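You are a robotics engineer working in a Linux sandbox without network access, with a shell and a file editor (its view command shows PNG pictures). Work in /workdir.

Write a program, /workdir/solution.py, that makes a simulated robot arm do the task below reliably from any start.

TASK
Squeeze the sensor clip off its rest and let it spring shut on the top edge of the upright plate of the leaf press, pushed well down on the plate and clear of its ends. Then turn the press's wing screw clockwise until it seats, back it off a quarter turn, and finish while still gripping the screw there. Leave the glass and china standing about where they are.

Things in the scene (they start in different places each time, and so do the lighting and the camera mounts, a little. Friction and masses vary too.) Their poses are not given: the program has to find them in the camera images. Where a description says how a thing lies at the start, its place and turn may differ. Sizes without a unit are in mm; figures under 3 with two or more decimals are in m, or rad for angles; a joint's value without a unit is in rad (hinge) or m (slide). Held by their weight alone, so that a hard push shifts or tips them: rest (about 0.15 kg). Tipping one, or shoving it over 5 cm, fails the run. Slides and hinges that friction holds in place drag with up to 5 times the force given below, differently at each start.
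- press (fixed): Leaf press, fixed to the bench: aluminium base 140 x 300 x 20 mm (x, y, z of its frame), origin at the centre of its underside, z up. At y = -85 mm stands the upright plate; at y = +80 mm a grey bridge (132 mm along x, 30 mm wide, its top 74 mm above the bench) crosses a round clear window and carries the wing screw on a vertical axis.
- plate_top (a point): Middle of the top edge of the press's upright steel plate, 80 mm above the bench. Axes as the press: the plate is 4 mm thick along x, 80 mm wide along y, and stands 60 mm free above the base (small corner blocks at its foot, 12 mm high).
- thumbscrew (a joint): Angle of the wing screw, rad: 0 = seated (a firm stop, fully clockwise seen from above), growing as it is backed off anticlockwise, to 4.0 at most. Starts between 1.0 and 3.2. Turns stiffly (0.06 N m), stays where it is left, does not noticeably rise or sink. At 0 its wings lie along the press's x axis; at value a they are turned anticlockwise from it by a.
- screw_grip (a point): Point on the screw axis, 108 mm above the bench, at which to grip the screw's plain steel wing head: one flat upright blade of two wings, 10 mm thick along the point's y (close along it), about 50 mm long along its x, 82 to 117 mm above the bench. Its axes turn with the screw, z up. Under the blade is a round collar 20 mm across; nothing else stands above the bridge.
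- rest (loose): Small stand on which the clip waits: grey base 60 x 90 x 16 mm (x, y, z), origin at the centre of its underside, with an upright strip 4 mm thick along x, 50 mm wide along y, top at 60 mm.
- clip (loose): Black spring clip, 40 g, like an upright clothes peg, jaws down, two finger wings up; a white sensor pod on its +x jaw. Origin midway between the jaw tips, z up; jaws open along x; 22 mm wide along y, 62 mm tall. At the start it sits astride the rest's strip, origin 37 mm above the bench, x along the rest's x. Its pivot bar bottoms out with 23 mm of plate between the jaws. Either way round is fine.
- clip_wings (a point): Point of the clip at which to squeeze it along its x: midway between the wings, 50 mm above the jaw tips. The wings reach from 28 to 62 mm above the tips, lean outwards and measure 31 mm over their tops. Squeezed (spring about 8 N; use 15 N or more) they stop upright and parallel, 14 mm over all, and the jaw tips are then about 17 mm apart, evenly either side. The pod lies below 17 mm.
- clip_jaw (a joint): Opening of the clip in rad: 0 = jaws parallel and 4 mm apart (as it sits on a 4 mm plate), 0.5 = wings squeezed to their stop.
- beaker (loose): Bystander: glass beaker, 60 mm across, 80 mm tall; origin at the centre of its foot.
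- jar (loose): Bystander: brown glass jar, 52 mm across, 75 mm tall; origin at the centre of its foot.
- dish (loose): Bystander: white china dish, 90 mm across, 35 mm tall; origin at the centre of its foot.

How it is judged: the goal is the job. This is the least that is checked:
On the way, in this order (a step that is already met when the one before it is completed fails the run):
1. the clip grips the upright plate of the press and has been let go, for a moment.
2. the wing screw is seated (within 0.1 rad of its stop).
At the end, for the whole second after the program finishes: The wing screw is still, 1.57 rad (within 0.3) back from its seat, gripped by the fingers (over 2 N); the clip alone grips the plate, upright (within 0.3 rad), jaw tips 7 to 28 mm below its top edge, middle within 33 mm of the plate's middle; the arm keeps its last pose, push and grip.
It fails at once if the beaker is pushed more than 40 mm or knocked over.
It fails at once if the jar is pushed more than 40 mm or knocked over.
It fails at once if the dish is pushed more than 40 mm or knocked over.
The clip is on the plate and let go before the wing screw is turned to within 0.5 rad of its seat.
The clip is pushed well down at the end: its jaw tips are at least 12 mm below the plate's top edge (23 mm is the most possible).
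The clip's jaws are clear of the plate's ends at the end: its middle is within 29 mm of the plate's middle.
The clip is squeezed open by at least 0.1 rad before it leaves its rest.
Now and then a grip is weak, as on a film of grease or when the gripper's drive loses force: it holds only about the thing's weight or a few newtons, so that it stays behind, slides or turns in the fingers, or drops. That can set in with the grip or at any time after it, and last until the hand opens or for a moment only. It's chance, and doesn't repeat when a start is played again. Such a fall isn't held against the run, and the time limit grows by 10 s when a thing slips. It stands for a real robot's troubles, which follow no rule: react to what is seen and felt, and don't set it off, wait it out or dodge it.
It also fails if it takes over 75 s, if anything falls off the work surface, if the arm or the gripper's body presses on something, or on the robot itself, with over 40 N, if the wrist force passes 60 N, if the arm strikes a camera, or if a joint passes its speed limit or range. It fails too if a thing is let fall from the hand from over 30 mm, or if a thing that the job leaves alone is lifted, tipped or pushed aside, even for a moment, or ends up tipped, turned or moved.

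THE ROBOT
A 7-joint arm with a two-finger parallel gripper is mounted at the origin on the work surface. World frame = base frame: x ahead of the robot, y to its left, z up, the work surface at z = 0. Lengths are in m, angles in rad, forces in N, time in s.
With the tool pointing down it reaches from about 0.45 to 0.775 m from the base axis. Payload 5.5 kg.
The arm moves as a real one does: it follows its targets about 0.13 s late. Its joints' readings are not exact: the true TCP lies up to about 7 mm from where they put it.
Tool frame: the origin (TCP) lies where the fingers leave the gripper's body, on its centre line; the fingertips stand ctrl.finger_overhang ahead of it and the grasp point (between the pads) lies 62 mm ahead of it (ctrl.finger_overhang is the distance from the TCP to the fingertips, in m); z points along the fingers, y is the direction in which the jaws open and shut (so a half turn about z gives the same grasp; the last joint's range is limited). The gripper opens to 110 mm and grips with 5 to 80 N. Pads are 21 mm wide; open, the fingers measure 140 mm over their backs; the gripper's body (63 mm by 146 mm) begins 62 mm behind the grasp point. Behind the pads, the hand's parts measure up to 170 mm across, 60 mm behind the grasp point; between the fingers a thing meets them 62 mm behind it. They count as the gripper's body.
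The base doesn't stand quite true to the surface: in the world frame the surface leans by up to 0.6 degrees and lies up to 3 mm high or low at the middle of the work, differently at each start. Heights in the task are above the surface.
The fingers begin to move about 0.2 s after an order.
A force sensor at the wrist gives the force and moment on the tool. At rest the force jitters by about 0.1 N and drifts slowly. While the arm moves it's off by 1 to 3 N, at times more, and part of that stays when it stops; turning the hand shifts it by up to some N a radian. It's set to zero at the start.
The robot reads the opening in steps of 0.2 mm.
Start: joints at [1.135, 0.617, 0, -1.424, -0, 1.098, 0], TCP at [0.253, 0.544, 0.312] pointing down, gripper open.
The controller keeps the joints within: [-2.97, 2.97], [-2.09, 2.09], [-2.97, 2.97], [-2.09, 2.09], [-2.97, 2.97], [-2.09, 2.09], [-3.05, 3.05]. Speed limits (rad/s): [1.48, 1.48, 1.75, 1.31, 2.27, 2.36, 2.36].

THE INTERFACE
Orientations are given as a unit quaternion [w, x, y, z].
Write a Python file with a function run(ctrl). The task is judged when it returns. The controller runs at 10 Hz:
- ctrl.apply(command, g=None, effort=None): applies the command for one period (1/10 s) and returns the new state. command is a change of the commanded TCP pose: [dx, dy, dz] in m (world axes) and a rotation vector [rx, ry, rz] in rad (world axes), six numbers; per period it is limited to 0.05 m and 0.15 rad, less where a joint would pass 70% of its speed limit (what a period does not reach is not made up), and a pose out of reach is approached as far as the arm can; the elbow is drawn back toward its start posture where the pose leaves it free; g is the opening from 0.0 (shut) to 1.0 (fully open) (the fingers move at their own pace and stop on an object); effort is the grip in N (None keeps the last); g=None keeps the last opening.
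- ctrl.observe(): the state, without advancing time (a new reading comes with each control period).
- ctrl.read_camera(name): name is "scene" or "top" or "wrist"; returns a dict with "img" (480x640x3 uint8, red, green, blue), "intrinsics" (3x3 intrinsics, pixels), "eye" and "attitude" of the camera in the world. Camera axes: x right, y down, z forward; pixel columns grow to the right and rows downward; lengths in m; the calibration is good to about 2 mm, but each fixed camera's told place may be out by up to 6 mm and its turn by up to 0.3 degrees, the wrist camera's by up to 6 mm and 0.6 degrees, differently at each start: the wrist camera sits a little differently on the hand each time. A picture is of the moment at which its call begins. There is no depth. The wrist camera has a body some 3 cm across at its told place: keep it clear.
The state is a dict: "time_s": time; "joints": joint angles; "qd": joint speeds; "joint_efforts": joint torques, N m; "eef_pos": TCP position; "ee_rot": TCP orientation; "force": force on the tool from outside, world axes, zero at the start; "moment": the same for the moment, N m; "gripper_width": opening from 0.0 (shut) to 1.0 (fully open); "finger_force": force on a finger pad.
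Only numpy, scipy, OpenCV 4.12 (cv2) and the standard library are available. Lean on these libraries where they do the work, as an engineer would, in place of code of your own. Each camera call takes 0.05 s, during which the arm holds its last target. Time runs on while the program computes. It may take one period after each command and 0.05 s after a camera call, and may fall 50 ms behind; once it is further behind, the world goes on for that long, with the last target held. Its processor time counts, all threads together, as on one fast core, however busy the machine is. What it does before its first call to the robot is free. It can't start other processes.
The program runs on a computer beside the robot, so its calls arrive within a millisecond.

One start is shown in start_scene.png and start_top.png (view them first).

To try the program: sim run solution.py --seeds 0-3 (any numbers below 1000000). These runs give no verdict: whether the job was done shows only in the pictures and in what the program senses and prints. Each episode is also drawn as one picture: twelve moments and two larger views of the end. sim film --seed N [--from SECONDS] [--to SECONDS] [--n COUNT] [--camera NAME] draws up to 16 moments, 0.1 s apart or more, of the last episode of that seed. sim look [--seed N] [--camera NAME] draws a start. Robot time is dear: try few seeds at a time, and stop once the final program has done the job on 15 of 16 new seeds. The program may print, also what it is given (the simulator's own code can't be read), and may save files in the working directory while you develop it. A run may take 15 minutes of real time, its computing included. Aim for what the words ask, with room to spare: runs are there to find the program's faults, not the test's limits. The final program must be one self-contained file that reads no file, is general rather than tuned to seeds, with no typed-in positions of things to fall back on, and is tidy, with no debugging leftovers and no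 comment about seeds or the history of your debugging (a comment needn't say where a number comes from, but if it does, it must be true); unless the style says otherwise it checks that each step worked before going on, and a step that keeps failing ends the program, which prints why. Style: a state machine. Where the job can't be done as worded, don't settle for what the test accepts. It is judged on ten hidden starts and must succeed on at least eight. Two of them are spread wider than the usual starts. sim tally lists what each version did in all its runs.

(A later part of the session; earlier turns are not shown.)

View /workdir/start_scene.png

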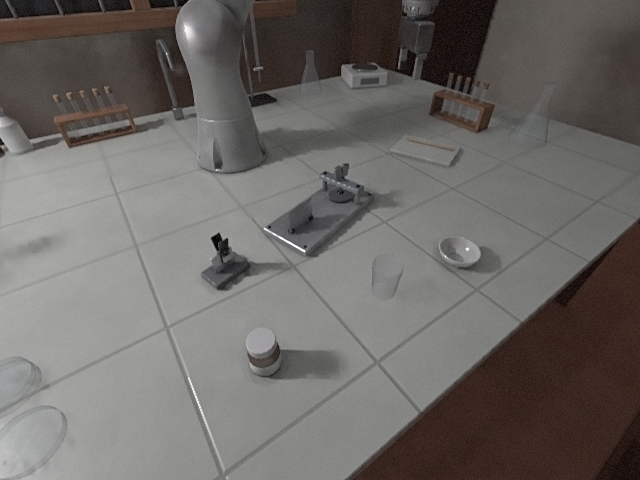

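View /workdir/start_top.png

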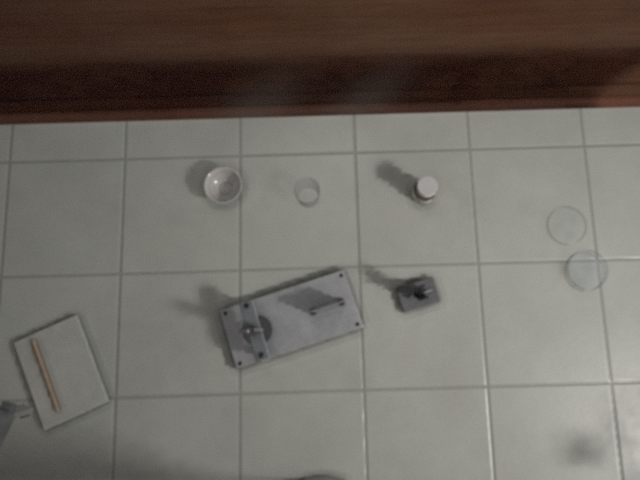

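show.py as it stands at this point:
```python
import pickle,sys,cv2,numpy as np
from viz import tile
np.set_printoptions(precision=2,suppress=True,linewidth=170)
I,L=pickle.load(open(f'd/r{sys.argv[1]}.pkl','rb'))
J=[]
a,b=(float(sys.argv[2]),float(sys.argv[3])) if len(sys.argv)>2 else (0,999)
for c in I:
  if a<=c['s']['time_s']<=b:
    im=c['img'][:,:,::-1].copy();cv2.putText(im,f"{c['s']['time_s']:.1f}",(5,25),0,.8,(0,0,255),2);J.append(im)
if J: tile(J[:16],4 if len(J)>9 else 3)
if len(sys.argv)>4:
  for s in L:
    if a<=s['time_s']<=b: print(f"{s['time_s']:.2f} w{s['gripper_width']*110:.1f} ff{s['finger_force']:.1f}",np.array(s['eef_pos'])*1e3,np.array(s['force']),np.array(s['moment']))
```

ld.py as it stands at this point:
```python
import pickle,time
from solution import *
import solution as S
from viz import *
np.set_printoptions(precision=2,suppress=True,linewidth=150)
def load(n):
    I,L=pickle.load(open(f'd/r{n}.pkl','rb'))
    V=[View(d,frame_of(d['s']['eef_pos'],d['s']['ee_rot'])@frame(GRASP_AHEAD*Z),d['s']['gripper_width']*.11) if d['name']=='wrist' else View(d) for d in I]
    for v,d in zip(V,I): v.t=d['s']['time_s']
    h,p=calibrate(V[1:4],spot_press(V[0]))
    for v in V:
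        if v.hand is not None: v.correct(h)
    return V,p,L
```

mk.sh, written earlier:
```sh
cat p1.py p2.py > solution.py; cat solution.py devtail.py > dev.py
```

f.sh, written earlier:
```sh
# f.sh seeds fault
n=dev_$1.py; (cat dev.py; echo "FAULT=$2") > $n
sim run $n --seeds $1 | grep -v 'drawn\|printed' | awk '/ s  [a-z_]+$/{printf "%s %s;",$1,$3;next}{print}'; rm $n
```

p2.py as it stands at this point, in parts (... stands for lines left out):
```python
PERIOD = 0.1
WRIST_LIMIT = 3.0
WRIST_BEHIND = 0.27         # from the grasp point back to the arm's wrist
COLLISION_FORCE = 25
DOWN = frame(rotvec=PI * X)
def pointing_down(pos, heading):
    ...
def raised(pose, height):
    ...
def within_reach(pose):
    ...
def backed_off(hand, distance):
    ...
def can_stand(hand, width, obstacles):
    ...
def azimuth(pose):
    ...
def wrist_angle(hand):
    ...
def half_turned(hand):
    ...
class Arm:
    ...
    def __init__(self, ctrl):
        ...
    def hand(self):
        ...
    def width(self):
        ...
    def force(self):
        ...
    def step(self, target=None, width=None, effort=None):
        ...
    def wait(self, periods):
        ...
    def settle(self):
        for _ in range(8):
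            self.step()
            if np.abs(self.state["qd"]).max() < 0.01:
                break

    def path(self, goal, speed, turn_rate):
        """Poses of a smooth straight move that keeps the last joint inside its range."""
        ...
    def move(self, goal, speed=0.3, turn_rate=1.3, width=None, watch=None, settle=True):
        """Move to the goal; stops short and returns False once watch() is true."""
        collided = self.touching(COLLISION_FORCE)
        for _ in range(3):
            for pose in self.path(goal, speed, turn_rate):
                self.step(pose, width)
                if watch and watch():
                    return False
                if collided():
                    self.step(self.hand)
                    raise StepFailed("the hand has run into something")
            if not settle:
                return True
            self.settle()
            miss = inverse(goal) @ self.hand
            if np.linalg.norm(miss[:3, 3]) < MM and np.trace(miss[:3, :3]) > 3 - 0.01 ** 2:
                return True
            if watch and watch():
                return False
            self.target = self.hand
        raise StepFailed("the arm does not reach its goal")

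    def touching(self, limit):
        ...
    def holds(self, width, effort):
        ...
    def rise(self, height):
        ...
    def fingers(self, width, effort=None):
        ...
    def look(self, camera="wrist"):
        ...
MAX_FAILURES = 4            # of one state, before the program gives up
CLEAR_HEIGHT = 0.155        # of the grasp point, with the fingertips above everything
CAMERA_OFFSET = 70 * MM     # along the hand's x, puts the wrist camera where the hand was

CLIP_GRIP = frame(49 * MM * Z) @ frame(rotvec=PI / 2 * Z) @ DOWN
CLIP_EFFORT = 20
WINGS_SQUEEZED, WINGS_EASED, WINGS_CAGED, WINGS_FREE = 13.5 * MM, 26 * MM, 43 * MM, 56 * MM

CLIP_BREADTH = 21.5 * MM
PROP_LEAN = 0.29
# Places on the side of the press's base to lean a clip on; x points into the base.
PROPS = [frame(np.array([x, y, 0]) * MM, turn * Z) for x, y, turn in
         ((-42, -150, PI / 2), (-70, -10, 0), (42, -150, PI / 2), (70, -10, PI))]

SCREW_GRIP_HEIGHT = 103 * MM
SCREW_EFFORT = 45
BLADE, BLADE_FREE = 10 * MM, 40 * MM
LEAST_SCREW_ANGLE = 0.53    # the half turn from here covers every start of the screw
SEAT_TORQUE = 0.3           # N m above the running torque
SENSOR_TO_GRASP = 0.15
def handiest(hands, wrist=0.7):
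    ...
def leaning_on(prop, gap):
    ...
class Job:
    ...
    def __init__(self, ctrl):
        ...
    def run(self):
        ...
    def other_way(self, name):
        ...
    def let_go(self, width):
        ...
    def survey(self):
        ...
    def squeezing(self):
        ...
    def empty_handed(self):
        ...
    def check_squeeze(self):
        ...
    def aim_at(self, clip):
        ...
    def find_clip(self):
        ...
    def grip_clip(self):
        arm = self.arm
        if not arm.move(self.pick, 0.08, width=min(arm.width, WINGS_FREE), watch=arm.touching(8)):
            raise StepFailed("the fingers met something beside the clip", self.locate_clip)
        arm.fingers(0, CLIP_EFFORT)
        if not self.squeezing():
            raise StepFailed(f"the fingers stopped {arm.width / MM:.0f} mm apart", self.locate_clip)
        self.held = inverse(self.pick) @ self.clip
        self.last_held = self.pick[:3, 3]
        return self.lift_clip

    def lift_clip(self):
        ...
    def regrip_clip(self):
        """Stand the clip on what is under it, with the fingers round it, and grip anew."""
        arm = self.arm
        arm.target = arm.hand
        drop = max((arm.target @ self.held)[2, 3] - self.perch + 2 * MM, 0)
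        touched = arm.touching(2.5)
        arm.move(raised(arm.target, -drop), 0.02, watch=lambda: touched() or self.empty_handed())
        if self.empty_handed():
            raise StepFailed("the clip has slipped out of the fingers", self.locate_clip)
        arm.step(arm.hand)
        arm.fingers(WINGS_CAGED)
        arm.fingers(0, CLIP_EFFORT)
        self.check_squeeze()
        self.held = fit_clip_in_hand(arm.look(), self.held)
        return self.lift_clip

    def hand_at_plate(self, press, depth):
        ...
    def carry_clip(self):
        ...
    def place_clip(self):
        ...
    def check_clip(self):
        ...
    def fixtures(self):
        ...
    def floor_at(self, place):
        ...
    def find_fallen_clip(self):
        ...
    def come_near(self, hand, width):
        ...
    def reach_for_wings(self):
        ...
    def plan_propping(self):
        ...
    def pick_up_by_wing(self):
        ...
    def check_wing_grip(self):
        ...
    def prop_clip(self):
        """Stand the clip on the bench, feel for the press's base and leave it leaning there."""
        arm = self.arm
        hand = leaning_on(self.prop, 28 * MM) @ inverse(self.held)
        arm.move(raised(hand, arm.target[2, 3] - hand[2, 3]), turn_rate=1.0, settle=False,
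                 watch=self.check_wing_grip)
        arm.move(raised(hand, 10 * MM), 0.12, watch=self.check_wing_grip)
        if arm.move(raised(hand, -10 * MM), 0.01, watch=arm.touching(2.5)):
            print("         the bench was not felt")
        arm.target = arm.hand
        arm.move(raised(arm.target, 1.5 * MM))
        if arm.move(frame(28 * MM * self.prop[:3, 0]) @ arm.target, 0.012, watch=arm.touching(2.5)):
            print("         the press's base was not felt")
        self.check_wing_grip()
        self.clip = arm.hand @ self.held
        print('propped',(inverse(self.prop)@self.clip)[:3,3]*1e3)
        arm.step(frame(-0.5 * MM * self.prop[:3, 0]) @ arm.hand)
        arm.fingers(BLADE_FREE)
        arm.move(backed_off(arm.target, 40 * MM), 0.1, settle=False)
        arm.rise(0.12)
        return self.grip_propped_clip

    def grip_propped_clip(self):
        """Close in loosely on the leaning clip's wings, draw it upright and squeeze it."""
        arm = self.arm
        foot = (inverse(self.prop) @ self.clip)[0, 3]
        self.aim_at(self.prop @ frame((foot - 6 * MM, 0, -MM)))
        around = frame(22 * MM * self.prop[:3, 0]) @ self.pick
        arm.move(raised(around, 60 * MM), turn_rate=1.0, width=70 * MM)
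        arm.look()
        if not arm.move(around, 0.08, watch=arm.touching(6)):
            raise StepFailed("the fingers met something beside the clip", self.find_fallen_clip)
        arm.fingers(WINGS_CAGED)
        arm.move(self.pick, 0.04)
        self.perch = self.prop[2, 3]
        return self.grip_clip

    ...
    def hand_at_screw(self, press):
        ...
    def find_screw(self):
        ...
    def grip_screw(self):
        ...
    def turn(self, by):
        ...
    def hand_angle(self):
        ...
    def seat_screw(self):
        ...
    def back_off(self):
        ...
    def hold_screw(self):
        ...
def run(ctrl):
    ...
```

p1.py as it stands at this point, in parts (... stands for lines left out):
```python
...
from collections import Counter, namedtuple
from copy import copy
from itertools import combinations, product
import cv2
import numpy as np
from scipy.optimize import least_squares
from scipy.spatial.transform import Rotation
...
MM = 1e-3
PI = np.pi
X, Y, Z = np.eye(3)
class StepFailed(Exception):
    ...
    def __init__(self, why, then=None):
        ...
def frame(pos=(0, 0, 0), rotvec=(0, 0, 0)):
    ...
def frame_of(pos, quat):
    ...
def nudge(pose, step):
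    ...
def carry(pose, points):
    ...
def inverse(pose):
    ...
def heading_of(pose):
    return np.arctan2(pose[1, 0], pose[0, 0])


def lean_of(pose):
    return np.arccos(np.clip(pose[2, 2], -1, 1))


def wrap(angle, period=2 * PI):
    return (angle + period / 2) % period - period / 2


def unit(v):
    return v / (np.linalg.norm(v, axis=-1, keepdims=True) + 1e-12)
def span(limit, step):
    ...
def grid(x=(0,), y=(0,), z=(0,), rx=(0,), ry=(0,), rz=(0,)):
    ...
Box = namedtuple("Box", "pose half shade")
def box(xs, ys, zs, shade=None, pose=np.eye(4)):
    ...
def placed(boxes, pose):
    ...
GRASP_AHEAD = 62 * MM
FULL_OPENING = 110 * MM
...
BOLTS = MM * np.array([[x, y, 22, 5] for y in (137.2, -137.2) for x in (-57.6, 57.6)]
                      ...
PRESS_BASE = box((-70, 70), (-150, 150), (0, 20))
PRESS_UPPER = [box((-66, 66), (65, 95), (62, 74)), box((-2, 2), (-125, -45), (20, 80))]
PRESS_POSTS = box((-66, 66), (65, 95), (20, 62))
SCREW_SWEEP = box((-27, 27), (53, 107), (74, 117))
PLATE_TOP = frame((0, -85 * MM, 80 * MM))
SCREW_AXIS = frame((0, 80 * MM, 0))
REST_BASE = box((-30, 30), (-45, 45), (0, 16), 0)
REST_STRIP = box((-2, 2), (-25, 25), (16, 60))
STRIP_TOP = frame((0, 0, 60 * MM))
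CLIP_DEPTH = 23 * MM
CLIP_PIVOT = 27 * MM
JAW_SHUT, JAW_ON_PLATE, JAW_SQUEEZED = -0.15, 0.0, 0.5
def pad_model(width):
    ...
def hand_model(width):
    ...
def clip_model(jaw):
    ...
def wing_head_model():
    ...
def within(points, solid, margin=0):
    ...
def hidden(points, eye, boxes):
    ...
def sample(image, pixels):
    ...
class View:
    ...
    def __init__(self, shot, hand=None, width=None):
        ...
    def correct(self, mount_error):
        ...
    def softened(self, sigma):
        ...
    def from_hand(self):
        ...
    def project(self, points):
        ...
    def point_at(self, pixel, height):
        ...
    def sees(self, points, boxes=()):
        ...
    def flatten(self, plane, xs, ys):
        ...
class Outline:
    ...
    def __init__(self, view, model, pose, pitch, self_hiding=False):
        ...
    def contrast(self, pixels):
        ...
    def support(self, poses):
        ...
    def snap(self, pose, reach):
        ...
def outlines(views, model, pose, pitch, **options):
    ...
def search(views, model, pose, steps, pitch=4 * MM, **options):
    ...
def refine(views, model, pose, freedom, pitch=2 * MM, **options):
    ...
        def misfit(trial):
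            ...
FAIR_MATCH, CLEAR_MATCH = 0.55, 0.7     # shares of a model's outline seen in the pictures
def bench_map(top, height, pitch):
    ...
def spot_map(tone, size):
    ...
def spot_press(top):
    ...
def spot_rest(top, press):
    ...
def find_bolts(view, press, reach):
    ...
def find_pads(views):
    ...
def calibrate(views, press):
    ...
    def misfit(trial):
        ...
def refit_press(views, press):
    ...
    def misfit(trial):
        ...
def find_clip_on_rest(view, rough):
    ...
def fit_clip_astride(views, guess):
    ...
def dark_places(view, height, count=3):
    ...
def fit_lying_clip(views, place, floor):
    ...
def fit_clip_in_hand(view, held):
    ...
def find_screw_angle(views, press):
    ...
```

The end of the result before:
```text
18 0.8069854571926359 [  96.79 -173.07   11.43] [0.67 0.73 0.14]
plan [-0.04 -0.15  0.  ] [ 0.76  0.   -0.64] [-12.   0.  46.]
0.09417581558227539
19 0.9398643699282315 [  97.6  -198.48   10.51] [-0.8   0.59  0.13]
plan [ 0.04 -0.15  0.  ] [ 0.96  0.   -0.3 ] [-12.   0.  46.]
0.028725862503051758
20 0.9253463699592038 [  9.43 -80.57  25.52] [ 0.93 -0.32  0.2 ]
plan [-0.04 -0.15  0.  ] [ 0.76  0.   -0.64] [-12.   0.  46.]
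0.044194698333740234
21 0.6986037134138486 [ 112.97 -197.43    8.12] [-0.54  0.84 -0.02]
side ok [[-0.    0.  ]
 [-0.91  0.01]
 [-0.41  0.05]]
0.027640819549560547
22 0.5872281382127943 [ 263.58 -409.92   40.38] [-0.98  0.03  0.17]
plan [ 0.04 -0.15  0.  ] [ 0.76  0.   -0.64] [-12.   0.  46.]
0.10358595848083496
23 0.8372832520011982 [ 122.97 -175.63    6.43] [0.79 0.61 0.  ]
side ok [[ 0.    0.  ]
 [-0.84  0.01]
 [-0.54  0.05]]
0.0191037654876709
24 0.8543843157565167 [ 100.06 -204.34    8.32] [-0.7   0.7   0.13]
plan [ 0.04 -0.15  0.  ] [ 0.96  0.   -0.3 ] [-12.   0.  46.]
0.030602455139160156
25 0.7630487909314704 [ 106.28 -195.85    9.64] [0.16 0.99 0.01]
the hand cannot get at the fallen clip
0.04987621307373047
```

```bash
cd /workdir; sh f.sh 10-11 "[('carry_clip',3,'drop')]"; sh f.sh 12 "[('carry_clip',9,'drop')]"
```

```text
seed 10: ran (33.87 s, 6.92 s of it while the program computed)
  peaks (forces smoothed over 0.04 s; joint_speed as a share of its limit): {'wrist_N': 9.22, 'joint_speed': 0.65}
0.0 survey;5.1 find_clip;    clip 0.8646555459569957 [0.12 0.73 2.93] 0.01443320875882001 [ 0.53 -0.33  0.04]
10.4 grip_clip;12.1 lift_clip;    inhand 0.7081985282936095 0.7081985282936095 [0. 0. 0.] 0.0
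13.4 carry_clip;       INJECT ('carry_clip', 3, 'drop')
             carry_clip failed: the clip has dropped on the way
14.4 find_fallen_clip;    lying 0.8431403481945889 [np.float64(0.7985729945891449), np.float64(0.4968430899330206), np.float64(0.5674616432230283)] [ 0.53 -0.24  0.01] [-0.01  1.   -0.01  0.01]
19.5 reach_for_wings;             reach_for_wings failed: the hand cannot get at the fallen clip
19.5 find_fallen_clip;    lying 0.8307403695281675 [np.float64(0.7792648234909605), np.float64(0.5013793222976268), np.float64(0.551960989468768)] [ 0.53 -0.24  0.01] [-0.01  1.   -0.01  0.01]
23.0 reach_for_wings;             reach_for_wings failed: the hand cannot get at the fallen clip
23.0 find_fallen_clip;    lying 0.8325989457374181 [np.float64(0.8202186653714), np.float64(0.5001866464550417), np.float64(0.5511164848105956)] [ 0.53 -0.24  0.01] [-0.01  1.   -0.01  0.01]
27.8 reach_for_wings;             reach_for_wings failed: the hand cannot get at the fallen clip
27.8 find_fallen_clip;    lying 0.8233578707410718 [np.float64(0.7500811231189817), np.float64(0.5112652075751002), np.float64(0.5621304362205265)] [ 0.53 -0.24  0.01] [-0.01  1.   -0.02  0.01]
31.6 reach_for_wings;    Giving up, reach_for_wings keeps failing: the hand cannot get at the fallen clip
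    log 26
seed 11: stopped at 75.00 s: out of time (75.0 s, 6.3 s of it while the program computed)
  peaks (forces smoothed over 0.04 s; joint_speed as a share of its limit): {'wrist_N': 48.99, 'joint_speed': 0.66}
0.0 survey;5.2 find_clip;    clip 0.7705586114959116 [ 0.12  0.56 -1.6 ] 0.015519426222140436 [ 0.56 -0.34  0.03]
11.1 grip_clip;13.4 lift_clip;    inhand 0.6063442312311075 0.6150051620517653 [-0.  0.  0.] 0.0
15.3 carry_clip;       INJECT ('carry_clip', 3, 'drop')
             carry_clip failed: the clip has dropped on the way
16.3 find_fallen_clip;    lying 0.8636300241989899 [np.float64(0.8677882242397652), np.float64(0.6368711564251407), np.float64(0.3947675904947348)] [ 0.48 -0.28  0.01] [-0.99 -0.01  0.13  0.01]
22.3 pick_up_by_wing;    plan [ 0.04 -0.15  0.  ] [ 0.96  0.   -0.3 ] [-19.   0.  46.]
30.1 prop_clip;    propped [-10.83  -0.01   0.73]
40.9 grip_propped_clip;48.5 grip_clip;             grip_clip failed: the fingers stopped 23 mm apart
50.0 find_fallen_clip;    lying 0.650541062857142 [np.float64(0.7624487918566151), np.float64(0.4151637356708698), np.float64(0.43660726051858456)] [ 0.43 -0.24  0.01] [-0.99 -0.02  0.13  0.01]
54.7 pick_up_by_wing;    plan [ 0.04 -0.15  0.  ] [ 0.96  0.   -0.3 ] [-19.   0.  46.]
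             pick_up_by_wing failed: the fingers are 1 mm apart
60.8 find_fallen_clip;    lying 0.7325115470960735 [np.float64(0.9104033236932428), np.float64(0.5042225393518691), np.float64(0.4218672311143039)] [ 0.41 -0.24  0.01] [-0.97  0.06  0.25  0.01]
67.3 pick_up_by_wing;    plan [ 0.04 -0.15  0.  ] [ 0.76  0.   -0.64] [-12.   0.  46.]
             pick_up_by_wing failed: the fingers are 16 mm apart
74.0 find_fallen_clip;    log 27
2 run
seed 12: stopped at 75.00 s: out of time (75.0 s, 2.48 s of it while the program computed)
  peaks (forces smoothed over 0.04 s; joint_speed as a share of its limit): {'wrist_N': 22.69, 'joint_speed': 0.7}
0.0 survey;5.0 find_clip;    clip 0.7624206928396502 [-0.67  0.66  3.28] 0.0037230106551695724 [ 0.43 -0.22  0.04]
9.2 grip_clip;11.4 lift_clip;    inhand 0.6314759147429997 0.6337805801966861 [ 0.5 -0.   0. ] 0.0
13.3 carry_clip;       INJECT ('carry_clip', 9, 'drop')
             carry_clip failed: the clip has slipped out of the fingers
15.1 check_clip;             check_clip failed: no clip is seen on the plate
17.2 find_fallen_clip;    lying 0.8456052769557608 [np.float64(0.9117216604756163), np.float64(0.6372604638599516), np.float64(0.6016066552844103)] [ 0.57 -0.07  0.03] [-0.99  0.01  0.13  0.03]
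22.6 pick_up_by_wing;    plan [-0.04 -0.15  0.  ] [ 0.76  0.   -0.64] [-12.   0.  46.]
29.7 prop_clip;    propped [-14.25  -0.01   1.31]
41.1 grip_propped_clip;48.8 grip_clip;             grip_clip failed: the fingers stopped 16 mm apart
50.3 find_fallen_clip;    lying 0.8116911733033524 [np.float64(0.8927338877701451), np.float64(0.5910186438276845), np.float64(0.4362561562597728)] [ 0.49 -0.17  0.02] [-0.98 -0.06  0.2   0.02]
54.3 pick_up_by_wing;    plan [-0.04 -0.15  0.  ] [ 0.88  0.   -0.48] [-12.   0.  46.]
61.7 prop_clip;    propped [-13.41  -0.06   6.12]
69.7 grip_propped_clip;    log 28
1 run
```

```bash
cd /workdir; sim film --seed 12 --from 35 --to 50.3 --n 16; sim film --seed 12 --from 46.5 --to 50.2 --n 12 --camera wrist; python3 show.py 28 35 50.5 1 | awk 'NR%2==0'; python3 show.py 27 40 50 >/dev/null; cp m.png m2.png; python3 show.py 28 40 50; python3 show.py 27 46 51 1 | awk 'NR%2==0'
```

```text
picture: /workdir/pics/part_1_12.png
picture: /workdir/pics/part_2_12.png
35.14 w21.7 ff20.0 [ 490.11 -176.26  106.93] [ 0.01 -0.02 -0.15] [-0.83  0.21 -0.01]
35.34 w21.7 ff20.0 [ 490.12 -176.26  105.03] [-0.1   0.07 -0.17] [-0.82  0.2  -0.01]
35.54 w21.7 ff20.0 [ 490.12 -176.26  103.12] [-0.08  0.34 -0.36] [-0.84  0.19 -0.  ]
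35.74 w21.7 ff20.0 [ 490.12 -176.26  101.22] [-0.11 -0.1  -0.57] [-0.83  0.2  -0.02]
35.94 w21.7 ff20.0 [ 490.21 -176.18   99.52] [-1.18 -0.37 14.94] [0.66 0.04 0.09]
36.14 w21.7 ff20.0 [ 490.35 -176.16   99.4 ] [-1.23 -0.5  14.44] [0.58 0.06 0.09]
36.34 w21.7 ff20.0 [ 490.22 -176.25   99.77] [ 0.27 -0.14  3.78] [-0.4   0.02 -0.05]
36.54 w21.7 ff20.0 [ 490.2  -176.25   99.78] [0.12 0.03 3.52] [-0.46  0.04 -0.05]
36.74 w21.7 ff20.0 [ 490.2  -176.25   99.78] [ 0.59 -0.1   3.41] [-0.46  0.03 -0.05]
36.94 w21.7 ff20.0 [ 490.2  -176.25   99.78] [0.66 0.01 3.37] [-0.47  0.03 -0.05]
37.14 w21.7 ff20.0 [ 490.12 -176.23  100.21] [-0.16  0.16 -0.49] [-0.86  0.2   0.01]
37.34 w21.7 ff20.0 [ 490.12 -176.19  100.87] [-0.19  0.06 -0.37] [-0.83  0.19 -0.  ]
37.54 w21.7 ff20.0 [ 490.12 -176.19  100.9 ] [-0.18  0.26 -0.43] [-0.82  0.2   0.  ]
37.74 w21.7 ff20.0 [ 490.12 -176.19  100.91] [-0.09  0.01 -0.41] [-0.82  0.21 -0.01]
37.94 w21.7 ff20.0 [ 490.12 -176.19  100.91] [-0.14  0.12 -0.45] [-0.82  0.18 -0.  ]
38.14 w21.7 ff20.0 [ 490.21 -175.82  100.9 ] [-0.17  0.34 -0.48] [-0.82  0.19 -0.01]
38.34 w21.7 ff20.0 [ 490.6  -174.13  100.89] [ 0.11  0.1  -0.43] [-0.82  0.19 -0.01]
38.54 w21.7 ff20.0 [ 491.13 -171.88  100.87] [ 0.01 -0.03 -0.57] [-0.81  0.19 -0.01]
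38.74 w21.7 ff20.0 [ 491.66 -169.61  100.85] [ 0.14  0.15 -0.29] [-0.82  0.21 -0.01]
38.94 w21.7 ff20.0 [ 492.2  -167.34  100.83] [-0.28 -0.33 -0.49] [-0.81  0.19 -0.02]
39.14 w21.7 ff20.0 [ 492.73 -165.07  100.81] [-0.06 -0.01 -0.17] [-0.84  0.2  -0.02]
39.34 w21.7 ff20.0 [ 493.27 -162.87  100.79] [-1.11 -2.81  0.4 ] [-1.35  0.35  0.02]
39.54 w21.7 ff20.0 [ 493.19 -163.13  100.69] [-0.4  -1.18 -0.74] [-1.07  0.22 -0.03]
39.74 w36.6 ff0.0 [ 493.09 -163.33  100.69] [-0.26  0.12  0.13] [-0.76  0.18 -0.01]
39.94 w39.9 ff0.0 [ 493.08 -163.36  100.69] [-0.35 -0.05  0.2 ] [-0.78  0.18 -0.01]
40.14 w40.1 ff0.0 [ 492.97 -163.64  101.09] [-0.29  0.39 -0.28] [-0.79  0.19 -0.01]
40.34 w40.1 ff0.0 [ 491.87 -168.26  108.57] [-0.07  0.58 -0.87] [-0.77  0.2  -0.  ]
40.54 w40.1 ff0.0 [ 489.69 -177.93  123.8 ] [-0.21 -0.27  0.43] [-0.78  0.17 -0.01]
40.74 w40.1 ff0.0 [ 488.29 -183.75  133.76] [-0.3  -0.29 -0.45] [-0.81  0.19 -0.01]
40.94 w40.1 ff0.0 [ 488.05 -184.44  147.48] [-0.04  0.28 -0.86] [-0.79  0.22 -0.01]
41.14 w40.1 ff0.0 [ 488.18 -184.52  169.1 ] [0.16 0.16 0.97] [-0.74  0.17 -0.02]
41.34 w40.1 ff0.0 [ 487.46 -182.95  176.31] [ 0.06 -0.12  0.43] [-0.76  0.19 -0.01]
41.54 w69.0 ff0.0 [ 484.95 -175.4   177.11] [-0.4  -0.21 -0.02] [-0.66  0.29 -0.  ]
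41.74 w70.0 ff0.0 [ 482.91 -165.28  177.51] [-0.37  0.15  0.15] [-0.52  0.37  0.  ]
41.94 w70.0 ff0.0 [ 482.64 -155.09  177.55] [-0.06  0.03 -0.2 ] [-0.36  0.4   0.  ]
42.14 w70.0 ff0.0 [ 484.29 -145.34  177.37] [ 0.13  0.86 -0.39] [-0.24  0.37 -0.03]
42.34 w70.0 ff0.0 [ 487.59 -136.49  176.94] [-0.31  0.46  0.54] [-0.13  0.3  -0.02]
42.54 w70.0 ff0.0 [ 492.21 -128.96  176.35] [-0.67  1.24  0.16] [-0.06  0.22 -0.  ]
42.74 w70.0 ff0.0 [ 497.55 -123.06  175.51] [-0.1   0.23  0.35] [-0.01  0.13 -0.01]
42.94 w70.0 ff0.0 [ 502.2  -119.37  174.62] [0.51 1.06 0.07] [ 0.    0.03 -0.01]
43.14 w70.0 ff0.0 [ 503.53 -118.51  174.28] [0.27 0.98 0.05] [-0.02  0.02 -0.02]
43.34 w70.0 ff0.0 [ 503.57 -118.49  174.29] [0.34 0.84 0.14] [-0.02 -0.01 -0.  ]
43.54 w70.0 ff0.0 [ 503.58 -118.49  174.29] [0.17 0.82 0.14] [-0.01 -0.    0.  ]
43.74 w70.0 ff0.0 [ 503.58 -118.49  174.29] [0.25 0.55 0.03] [-0.03  0.01 -0.01]
43.94 w70.0 ff0.0 [ 503.93 -117.31  172.34] [0.41 0.7  0.18] [-0.02  0.02 -0.02]
44.14 w70.0 ff0.0 [ 504.29 -115.79  169.91] [0.41 1.09 0.15] [-0.02  0.02 -0.02]
44.34 w70.0 ff0.0 [ 504.33 -115.71  169.77] [0.23 0.91 0.22] [-0.03  0.02 -0.01]
44.54 w70.0 ff0.0 [ 504.34 -115.71  169.76] [0.27 0.75 0.02] [-0.03  0.01 -0.  ]
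44.74 w70.0 ff0.0 [ 504.34 -115.71  169.76] [0.35 0.8  0.05] [-0.02  0.01 -0.01]
44.99 w70.0 ff0.0 [ 504.39 -115.73  167.26] [0.52 0.8  0.6 ] [-0.03  0.02 -0.  ]
45.19 w70.0 ff0.0 [ 504.4  -115.73  156.1 ] [-0.1   0.65  0.32] [-0.02  0.01 -0.02]
45.39 w70.0 ff0.0 [ 504.37 -115.73  141.3 ] [ 0.21  0.82 -0.07] [-0.04  0.04  0.  ]
45.59 w70.0 ff0.0 [ 504.37 -115.73  126.31] [0.41 1.   0.35] [-0.03  0.01 -0.02]
45.79 w70.0 ff0.0 [ 504.3  -115.71  113.82] [ 0.2   1.1  -0.39] [-0.03  0.03 -0.  ]
45.99 w70.0 ff0.0 [ 504.3  -115.7   109.97] [ 0.14  0.9  -0.22] [-0.03  0.01 -0.01]
46.19 w70.0 ff0.0 [ 504.34 -115.71  109.78] [0.48 0.87 0.23] [-0.03  0.02 -0.01]
46.39 w70.0 ff0.0 [ 504.34 -115.71  109.77] [0.07 0.96 0.35] [-0.03  0.   -0.01]
46.59 w70.0 ff0.0 [ 504.34 -115.71  109.77] [0.11 0.83 0.29] [-0.02  0.03 -0.02]
46.79 w70.0 ff0.0 [ 504.34 -115.71  109.77] [0.31 0.71 0.59] [-0.03  0.03  0.  ]
46.99 w43.7 ff0.0 [ 504.34 -115.7   109.77] [0.13 0.88 0.27] [-0.02  0.01 -0.01]
47.19 w43.0 ff0.0 [ 504.34 -115.71  109.77] [0.13 0.9  0.43] [-0.01  0.02 -0.01]
47.39 w43.0 ff0.0 [ 504.06 -116.88  109.77] [0.33 1.17 0.23] [-0.01  0.02 -0.01]
47.59 w43.0 ff0.0 [ 502.82 -122.2   109.82] [0.27 1.15 0.57] [-0.03  0.01  0.  ]
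47.79 w43.0 ff0.0 [ 501.16 -129.25  109.88] [0.23 0.82 0.46] [-0.02  0.02 -0.01]
47.99 w43.0 ff0.0 [ 499.76 -135.21  109.93] [0.23 0.6  0.23] [-0.05  0.03 -0.01]
48.19 w43.0 ff0.0 [ 499.33 -137.03  109.94] [0.14 0.9  0.36] [-0.04  0.02 -0.01]
48.39 w43.0 ff0.0 [ 499.31 -137.12  109.94] [0.23 1.16 0.41] [-0.01  0.03 -0.03]
48.59 w43.0 ff0.0 [ 499.31 -137.12  109.94] [ 0.39  1.23 -0.  ] [-0.03  0.02 -0.01]
48.79 w43.0 ff0.0 [ 499.31 -137.12  109.94] [0.16 0.96 0.19] [-0.02  0.03 -0.  ]
48.99 w43.0 ff0.0 [ 499.31 -137.12  109.94] [ 0.    0.93 -0.01] [-0.02  0.02 -0.01]
49.19 w43.0 ff0.0 [ 499.31 -137.12  109.94] [0.31 1.1  0.31] [-0.02  0.03 -0.01]
49.39 w43.0 ff0.0 [ 499.31 -137.12  109.94] [0.36 1.02 0.26] [-0.03  0.01 -0.02]
49.59 w43.0 ff0.0 [ 499.31 -137.12  109.94] [0.18 1.02 0.08] [-0.02  0.03 -0.01]
49.79 w43.0 ff0.0 [ 499.31 -137.12  109.94] [0.42 0.75 0.33] [-0.04  0.02 -0.01]
49.99 w43.0 ff0.0 [ 499.31 -137.12  109.94] [0.11 1.01 0.27] [-0.03  0.04 -0.  ]
50.19 w15.7 ff17.7 [ 499.49 -137.08  110.15] [-0.01  2.86 10.  ] [ 0.11  0.15 -0.04]
50.39 w15.7 ff17.6 [ 499.51 -137.08  110.19] [-0.3   2.62  9.34] [ 0.04  0.21 -0.03]
46.11 w70.0 ff0.0 [ 442.46 -207.91  106.41] [-1.08  1.01 -0.08] [ 0.03 -0.01 -0.02]
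46.31 w70.0 ff0.0 [ 442.46 -207.91  106.41] [-1.01  0.92  0.14] [ 0.02 -0.01 -0.01]
46.51 w70.0 ff0.0 [ 442.46 -207.91  106.41] [-1.1   0.73  0.01] [ 0.03  0.   -0.02]
46.71 w43.7 ff0.0 [ 442.46 -207.91  106.41] [-0.9   0.97  0.28] [ 0.01 -0.   -0.02]
46.91 w43.0 ff0.0 [ 442.46 -207.91  106.41] [-1.06  1.04  0.3 ] [ 0.04 -0.01 -0.01]
47.11 w43.0 ff0.0 [ 442.05 -209.07  106.43] [-0.76  1.18  0.21] [ 0.04 -0.02 -0.02]
47.31 w43.0 ff0.1 [ 440.28 -214.22  106.49] [-0.92  1.23  0.29] [ 0.05 -0.01 -0.01]
47.51 w43.0 ff0.1 [ 437.91 -221.05  106.57] [-1.04  1.83  0.36] [ 0.05 -0.02  0.01]
47.71 w43.0 ff0.1 [ 435.89 -226.83  106.64] [-1.1   0.77  0.31] [ 0.04 -0.    0.  ]
47.91 w43.0 ff0.1 [ 435.3  -228.55  106.66] [-0.74  1.26  0.11] [ 0.04 -0.02 -0.01]
48.11 w43.0 ff0.1 [ 435.25 -228.69  106.66] [-0.84  1.11  0.31] [ 0.05 -0.01 -0.02]
48.31 w43.0 ff0.1 [ 435.25 -228.69  106.66] [-0.89  1.38  0.34] [ 0.05 -0.02 -0.02]
48.51 w43.0 ff0.1 [ 435.25 -228.69  106.66] [-0.88  1.1   0.2 ] [ 0.05 -0.03 -0.02]
48.71 w43.0 ff0.1 [ 435.25 -228.69  106.66] [-1.04  1.2   0.08] [ 0.04 -0.01 -0.  ]
48.91 w43.0 ff0.1 [ 435.25 -228.69  106.66] [-0.88  1.23  0.21] [ 0.05 -0.   -0.02]
49.11 w43.0 ff0.1 [ 435.25 -228.69  106.66] [-1.05  1.34  0.51] [ 0.03 -0.02 -0.01]
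49.31 w43.0 ff0.1 [ 435.25 -228.69  106.66] [-0.86  1.49  0.32] [ 0.05 -0.01 -0.03]
49.51 w43.0 ff0.1 [ 435.24 -228.69  106.66] [-0.86  1.12  0.19] [ 0.05 -0.02 -0.02]
49.71 w43.0 ff0.1 [ 435.25 -228.69  106.66] [-0.95  1.32  0.01] [ 0.04 -0.01 -0.01]
49.91 w23.1 ff27.1 [ 435.91 -228.96  107.6 ] [-5.03  5.19 48.44] [ 0.25  1.11 -0.11]
50.11 w23.1 ff26.2 [ 435.92 -228.98  107.71] [-5.39  4.06 42.53] [ 0.02  1.2  -0.13]
50.31 w23.0 ff23.6 [ 436.02 -229.21  108.1 ] [-6.38  1.54 29.07] [-0.36  1.39 -0.13]
50.51 w54.8 ff0.0 [ 435.9  -228.96  107.62] [-0.87  0.86  0.17] [ 0.03 -0.01 -0.02]
50.71 w55.9 ff0.0 [ 435.9  -228.95  107.62] [-0.82  0.92 -0.  ] [ 0.03 -0.   -0.01]
50.91 w55.9 ff0.0 [ 435.83 -228.92  112.19] [-1.08  1.28 -0.78] [ 0.03  0.   -0.03]
```

View /workdir/pics/part_2_12.png

View /workdir/pics/part_1_12.png

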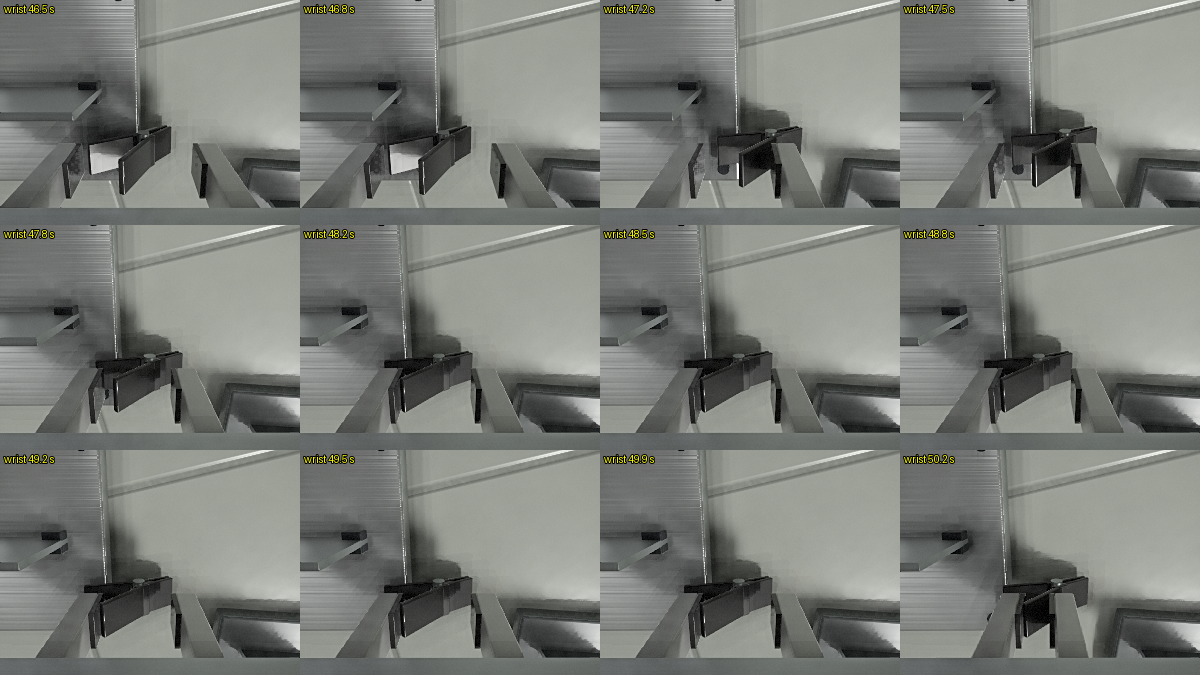

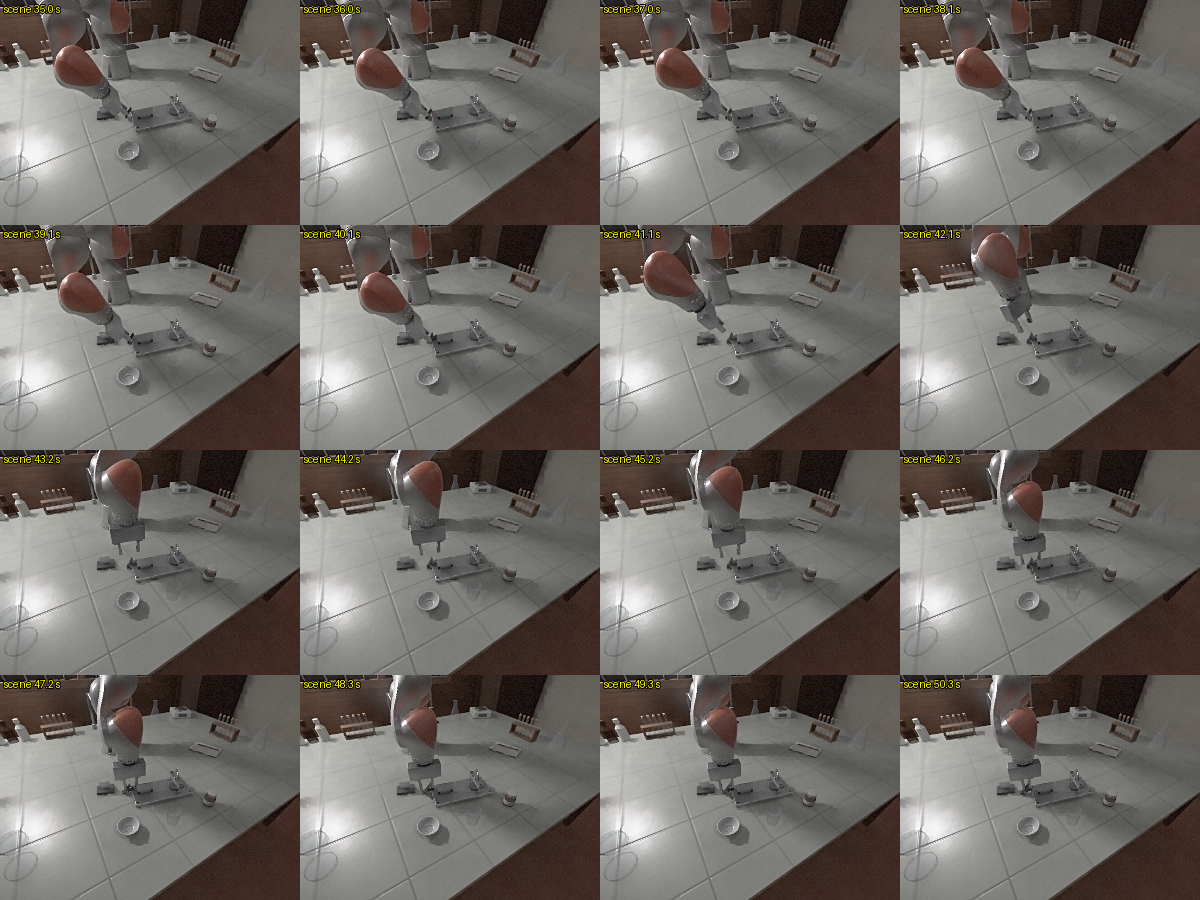

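```bash
cd /workdir; python3 - <<'E'
s=open('p2.py').read()
s=s.replace("PROP_LEAN = 0.29","PROP_LEAN = 0.13")
s=s.replace('''        for _ in range(8):
            self.step()
            if np.abs(self.state["qd"]).max() < 0.01:
                break
''','''        for _ in range(8):
            before = self.hand
            self.step()
            moved = inverse(before) @ self.hand
            if np.linalg.norm(moved[:3, 3]) < 0.3 * MM and turn_of(moved) < 0.002:
                break
''')
s=s.replace("np.trace(miss[:3, :3]) > 3 - 0.01 ** 2","turn_of(miss) < 0.01")
s=s.replace('''        around = frame(22 * MM * self.prop[:3, 0]) @ self.pick
        arm.move(raised(around, 60 * MM), turn_rate=1.0, width=70 * MM)
        arm.look()
''','''        around = frame(13 * MM * self.prop[:3, 0] - 8 * MM * Z) @ self.pick
        arm.move(raised(around, 65 * MM), turn_rate=0.9, width=60 * MM)
''')
s=s.replace('''        arm.fingers(WINGS_CAGED)
        arm.move(self.pick, 0.04)
''','''        arm.fingers(WINGS_CAGED + 4 * MM)
        arm.move(self.pick, 0.03)
''')
s=s.replace("(foot - 6 * MM, 0, -MM)","(foot - 7 * MM, 0, 0)")
s=s.replace("leaning_on(self.prop, 28 * MM)","leaning_on(self.prop, 24 * MM)").replace("frame(28 * MM * self.prop[:3, 0])","frame(24 * MM * self.prop[:3, 0])")
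s=s.replace("arm.move(raised(hand, 10 * MM), 0.12, watch","arm.move(raised(hand, 8 * MM), 0.15, watch")
s=s.replace('''        if not arm.move(self.pick, 0.08, width=min(arm.width, WINGS_FREE), watch=arm.touching(8)):''','''        if not arm.move(self.pick, 0.08, width=min(arm.width, WINGS_FREE), watch=arm.touching(8)):''')
open('p2.py','w').write(s)
s=open('p1.py').read()
s=s.replace('''def wrap(angle''','''def turn_of(pose):
    return np.linalg.norm(cv2.Rodrigues(pose[:3, :3])[0])


def wrap(angle''')
open('p1.py','w').write(s)
E
sh mk.sh; cat > t12.py <<'E'
from ld import *
def why(hand,width,obstacles):
    r=np.hypot(*carry(hand, -WRIST_BEHIND * Z)[:2]);o=[round(r,2),round(wrist_angle(hand),1)]
    parts = hand_model(width)[:2] + [box((-32, 32), (-85, 85), (-130, -60)),box((-90, -50), (-30, 15), (-145, -105)),box((-55, 55), (-55, 55), (-260, -160))]
    for i,b in enumerate(parts):
        P=carry(hand @ b.pose, grid(*(np.linspace(-h, h, int(h / (3 * MM)) + 2) for h in b.half))[:, :3])
        o+=[f'{i}x{j}' for j,s in enumerate(obstacles) if within(P,s,.001).any()]
    return ' '.join(map(str,o))
for n in (26,25):
    V,p,L=load(n);J=Job.__new__(Job);J.press=p;J.rest=find_clip_on_rest(V[4],spot_rest(V[0],p))[0]
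    W=V[7:9];F=[fit_lying_clip(W,pl,J.floor_at(pl)) for pl in dark_places(W[0],.03)];s,c=max(F,key=lambda f:f[0]);print(n,s,(inverse(p)@c)[:3,3]*1e3,c[:3,2],c[2,3]-p[2,3])
    for up, slant, turn in product((7 * MM, 11 * MM), (0.8, 1.15), (1, -1)):
        print(up,slant,why(c@frame(46 * MM * Z + up * Y, -slant * X) @ frame(rotvec=turn * PI / 2 * Z) @ DOWN,.047,J.fixtures()))
E
python3 t12.py; sh f.sh 12 "[('carry_clip',9,'drop')]"
```

```text
26 0.8427635527280671 [ 106.71 -167.69   10.3 ] [ 0.23  0.97 -0.01] 0.011236234391083417
0.007 0.8 0.58 -1.7 0x0 0x1
0.007 0.8 0.58 1.5 1x0 1x1
0.007 1.15 0.57 -1.7 0x1
0.007 1.15 0.57 1.5 1x1
0.011 0.8 0.58 -1.7 0x1
0.011 0.8 0.58 1.5 1x1
0.011 1.15 0.57 -1.7 0x1
0.011 1.15 0.57 1.5 1x1
25 0.7630487909314704 [ 106.28 -195.85    9.64] [0.16 0.99 0.01] 0.009993728529109572
0.007 0.8 0.68 -1.5 0x0 0x1
0.007 0.8 0.68 1.7 1x0 1x1
0.007 1.15 0.66 -1.5 0x1
0.007 1.15 0.66 1.7 1x1
0.011 0.8 0.68 -1.5 0x1
0.011 0.8 0.68 1.7 1x1
0.011 1.15 0.66 -1.5 0x1
0.011 1.15 0.66 1.7 1x1
seed 12: ran (18.84 s, 0.89 s of it while the program computed)
  peaks (forces smoothed over 0.04 s; joint_speed as a share of its limit): {'wrist_N': 50.88, 'joint_speed': 0.62}
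0.0 survey;4.2 find_clip;    clip 0.739590716288078 [-0.62  0.79  2.87] 0.002075007712101422 [ 0.43 -0.22  0.04]
7.8 grip_clip;9.5 lift_clip;    inhand 0.6286909080318228 0.6319237693074474 [0.5 0.  0. ] 0.0
10.9 carry_clip;       INJECT ('carry_clip', 9, 'drop')
             carry_clip failed: the grip is too weak to keep the clip open
12.2 regrip_clip;    inhand 0.39627751688635077 0.2900201477279968 [ -0.    -4.9  -20.83] 0.06999999999999826
13.6 lift_clip;    inhand 0.4340132134384215 0.3952340344567 [ -0.5  -22.66  -8.81] 0.2799999999999998
14.6 carry_clip;15.3 place_clip;    inhand 0.4572075856270583 0.4017425672897206 [ -0.5  -22.66  -8.81] 0.2799999999999998
             place_clip failed: the hand has run into something
16.5 place_clip;    inhand 0.45335549383001605 0.3588496544335106 [ -0.5  -22.38  -7.85] 0.2799999999999998
             place_clip failed: the hand has run into something
16.9 place_clip;    inhand 0.6524476606766002 0.6524476606766002 [ 0. -0.  2.] 0.0
             place_clip failed: the hand has run into something
17.2 place_clip;    inhand 0.6471426238170426 0.6419430420991101 [ 0. -0.  4.] 0.0
    Giving up, place_clip keeps failing: the hand has run into something
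    log 29
1 run
```

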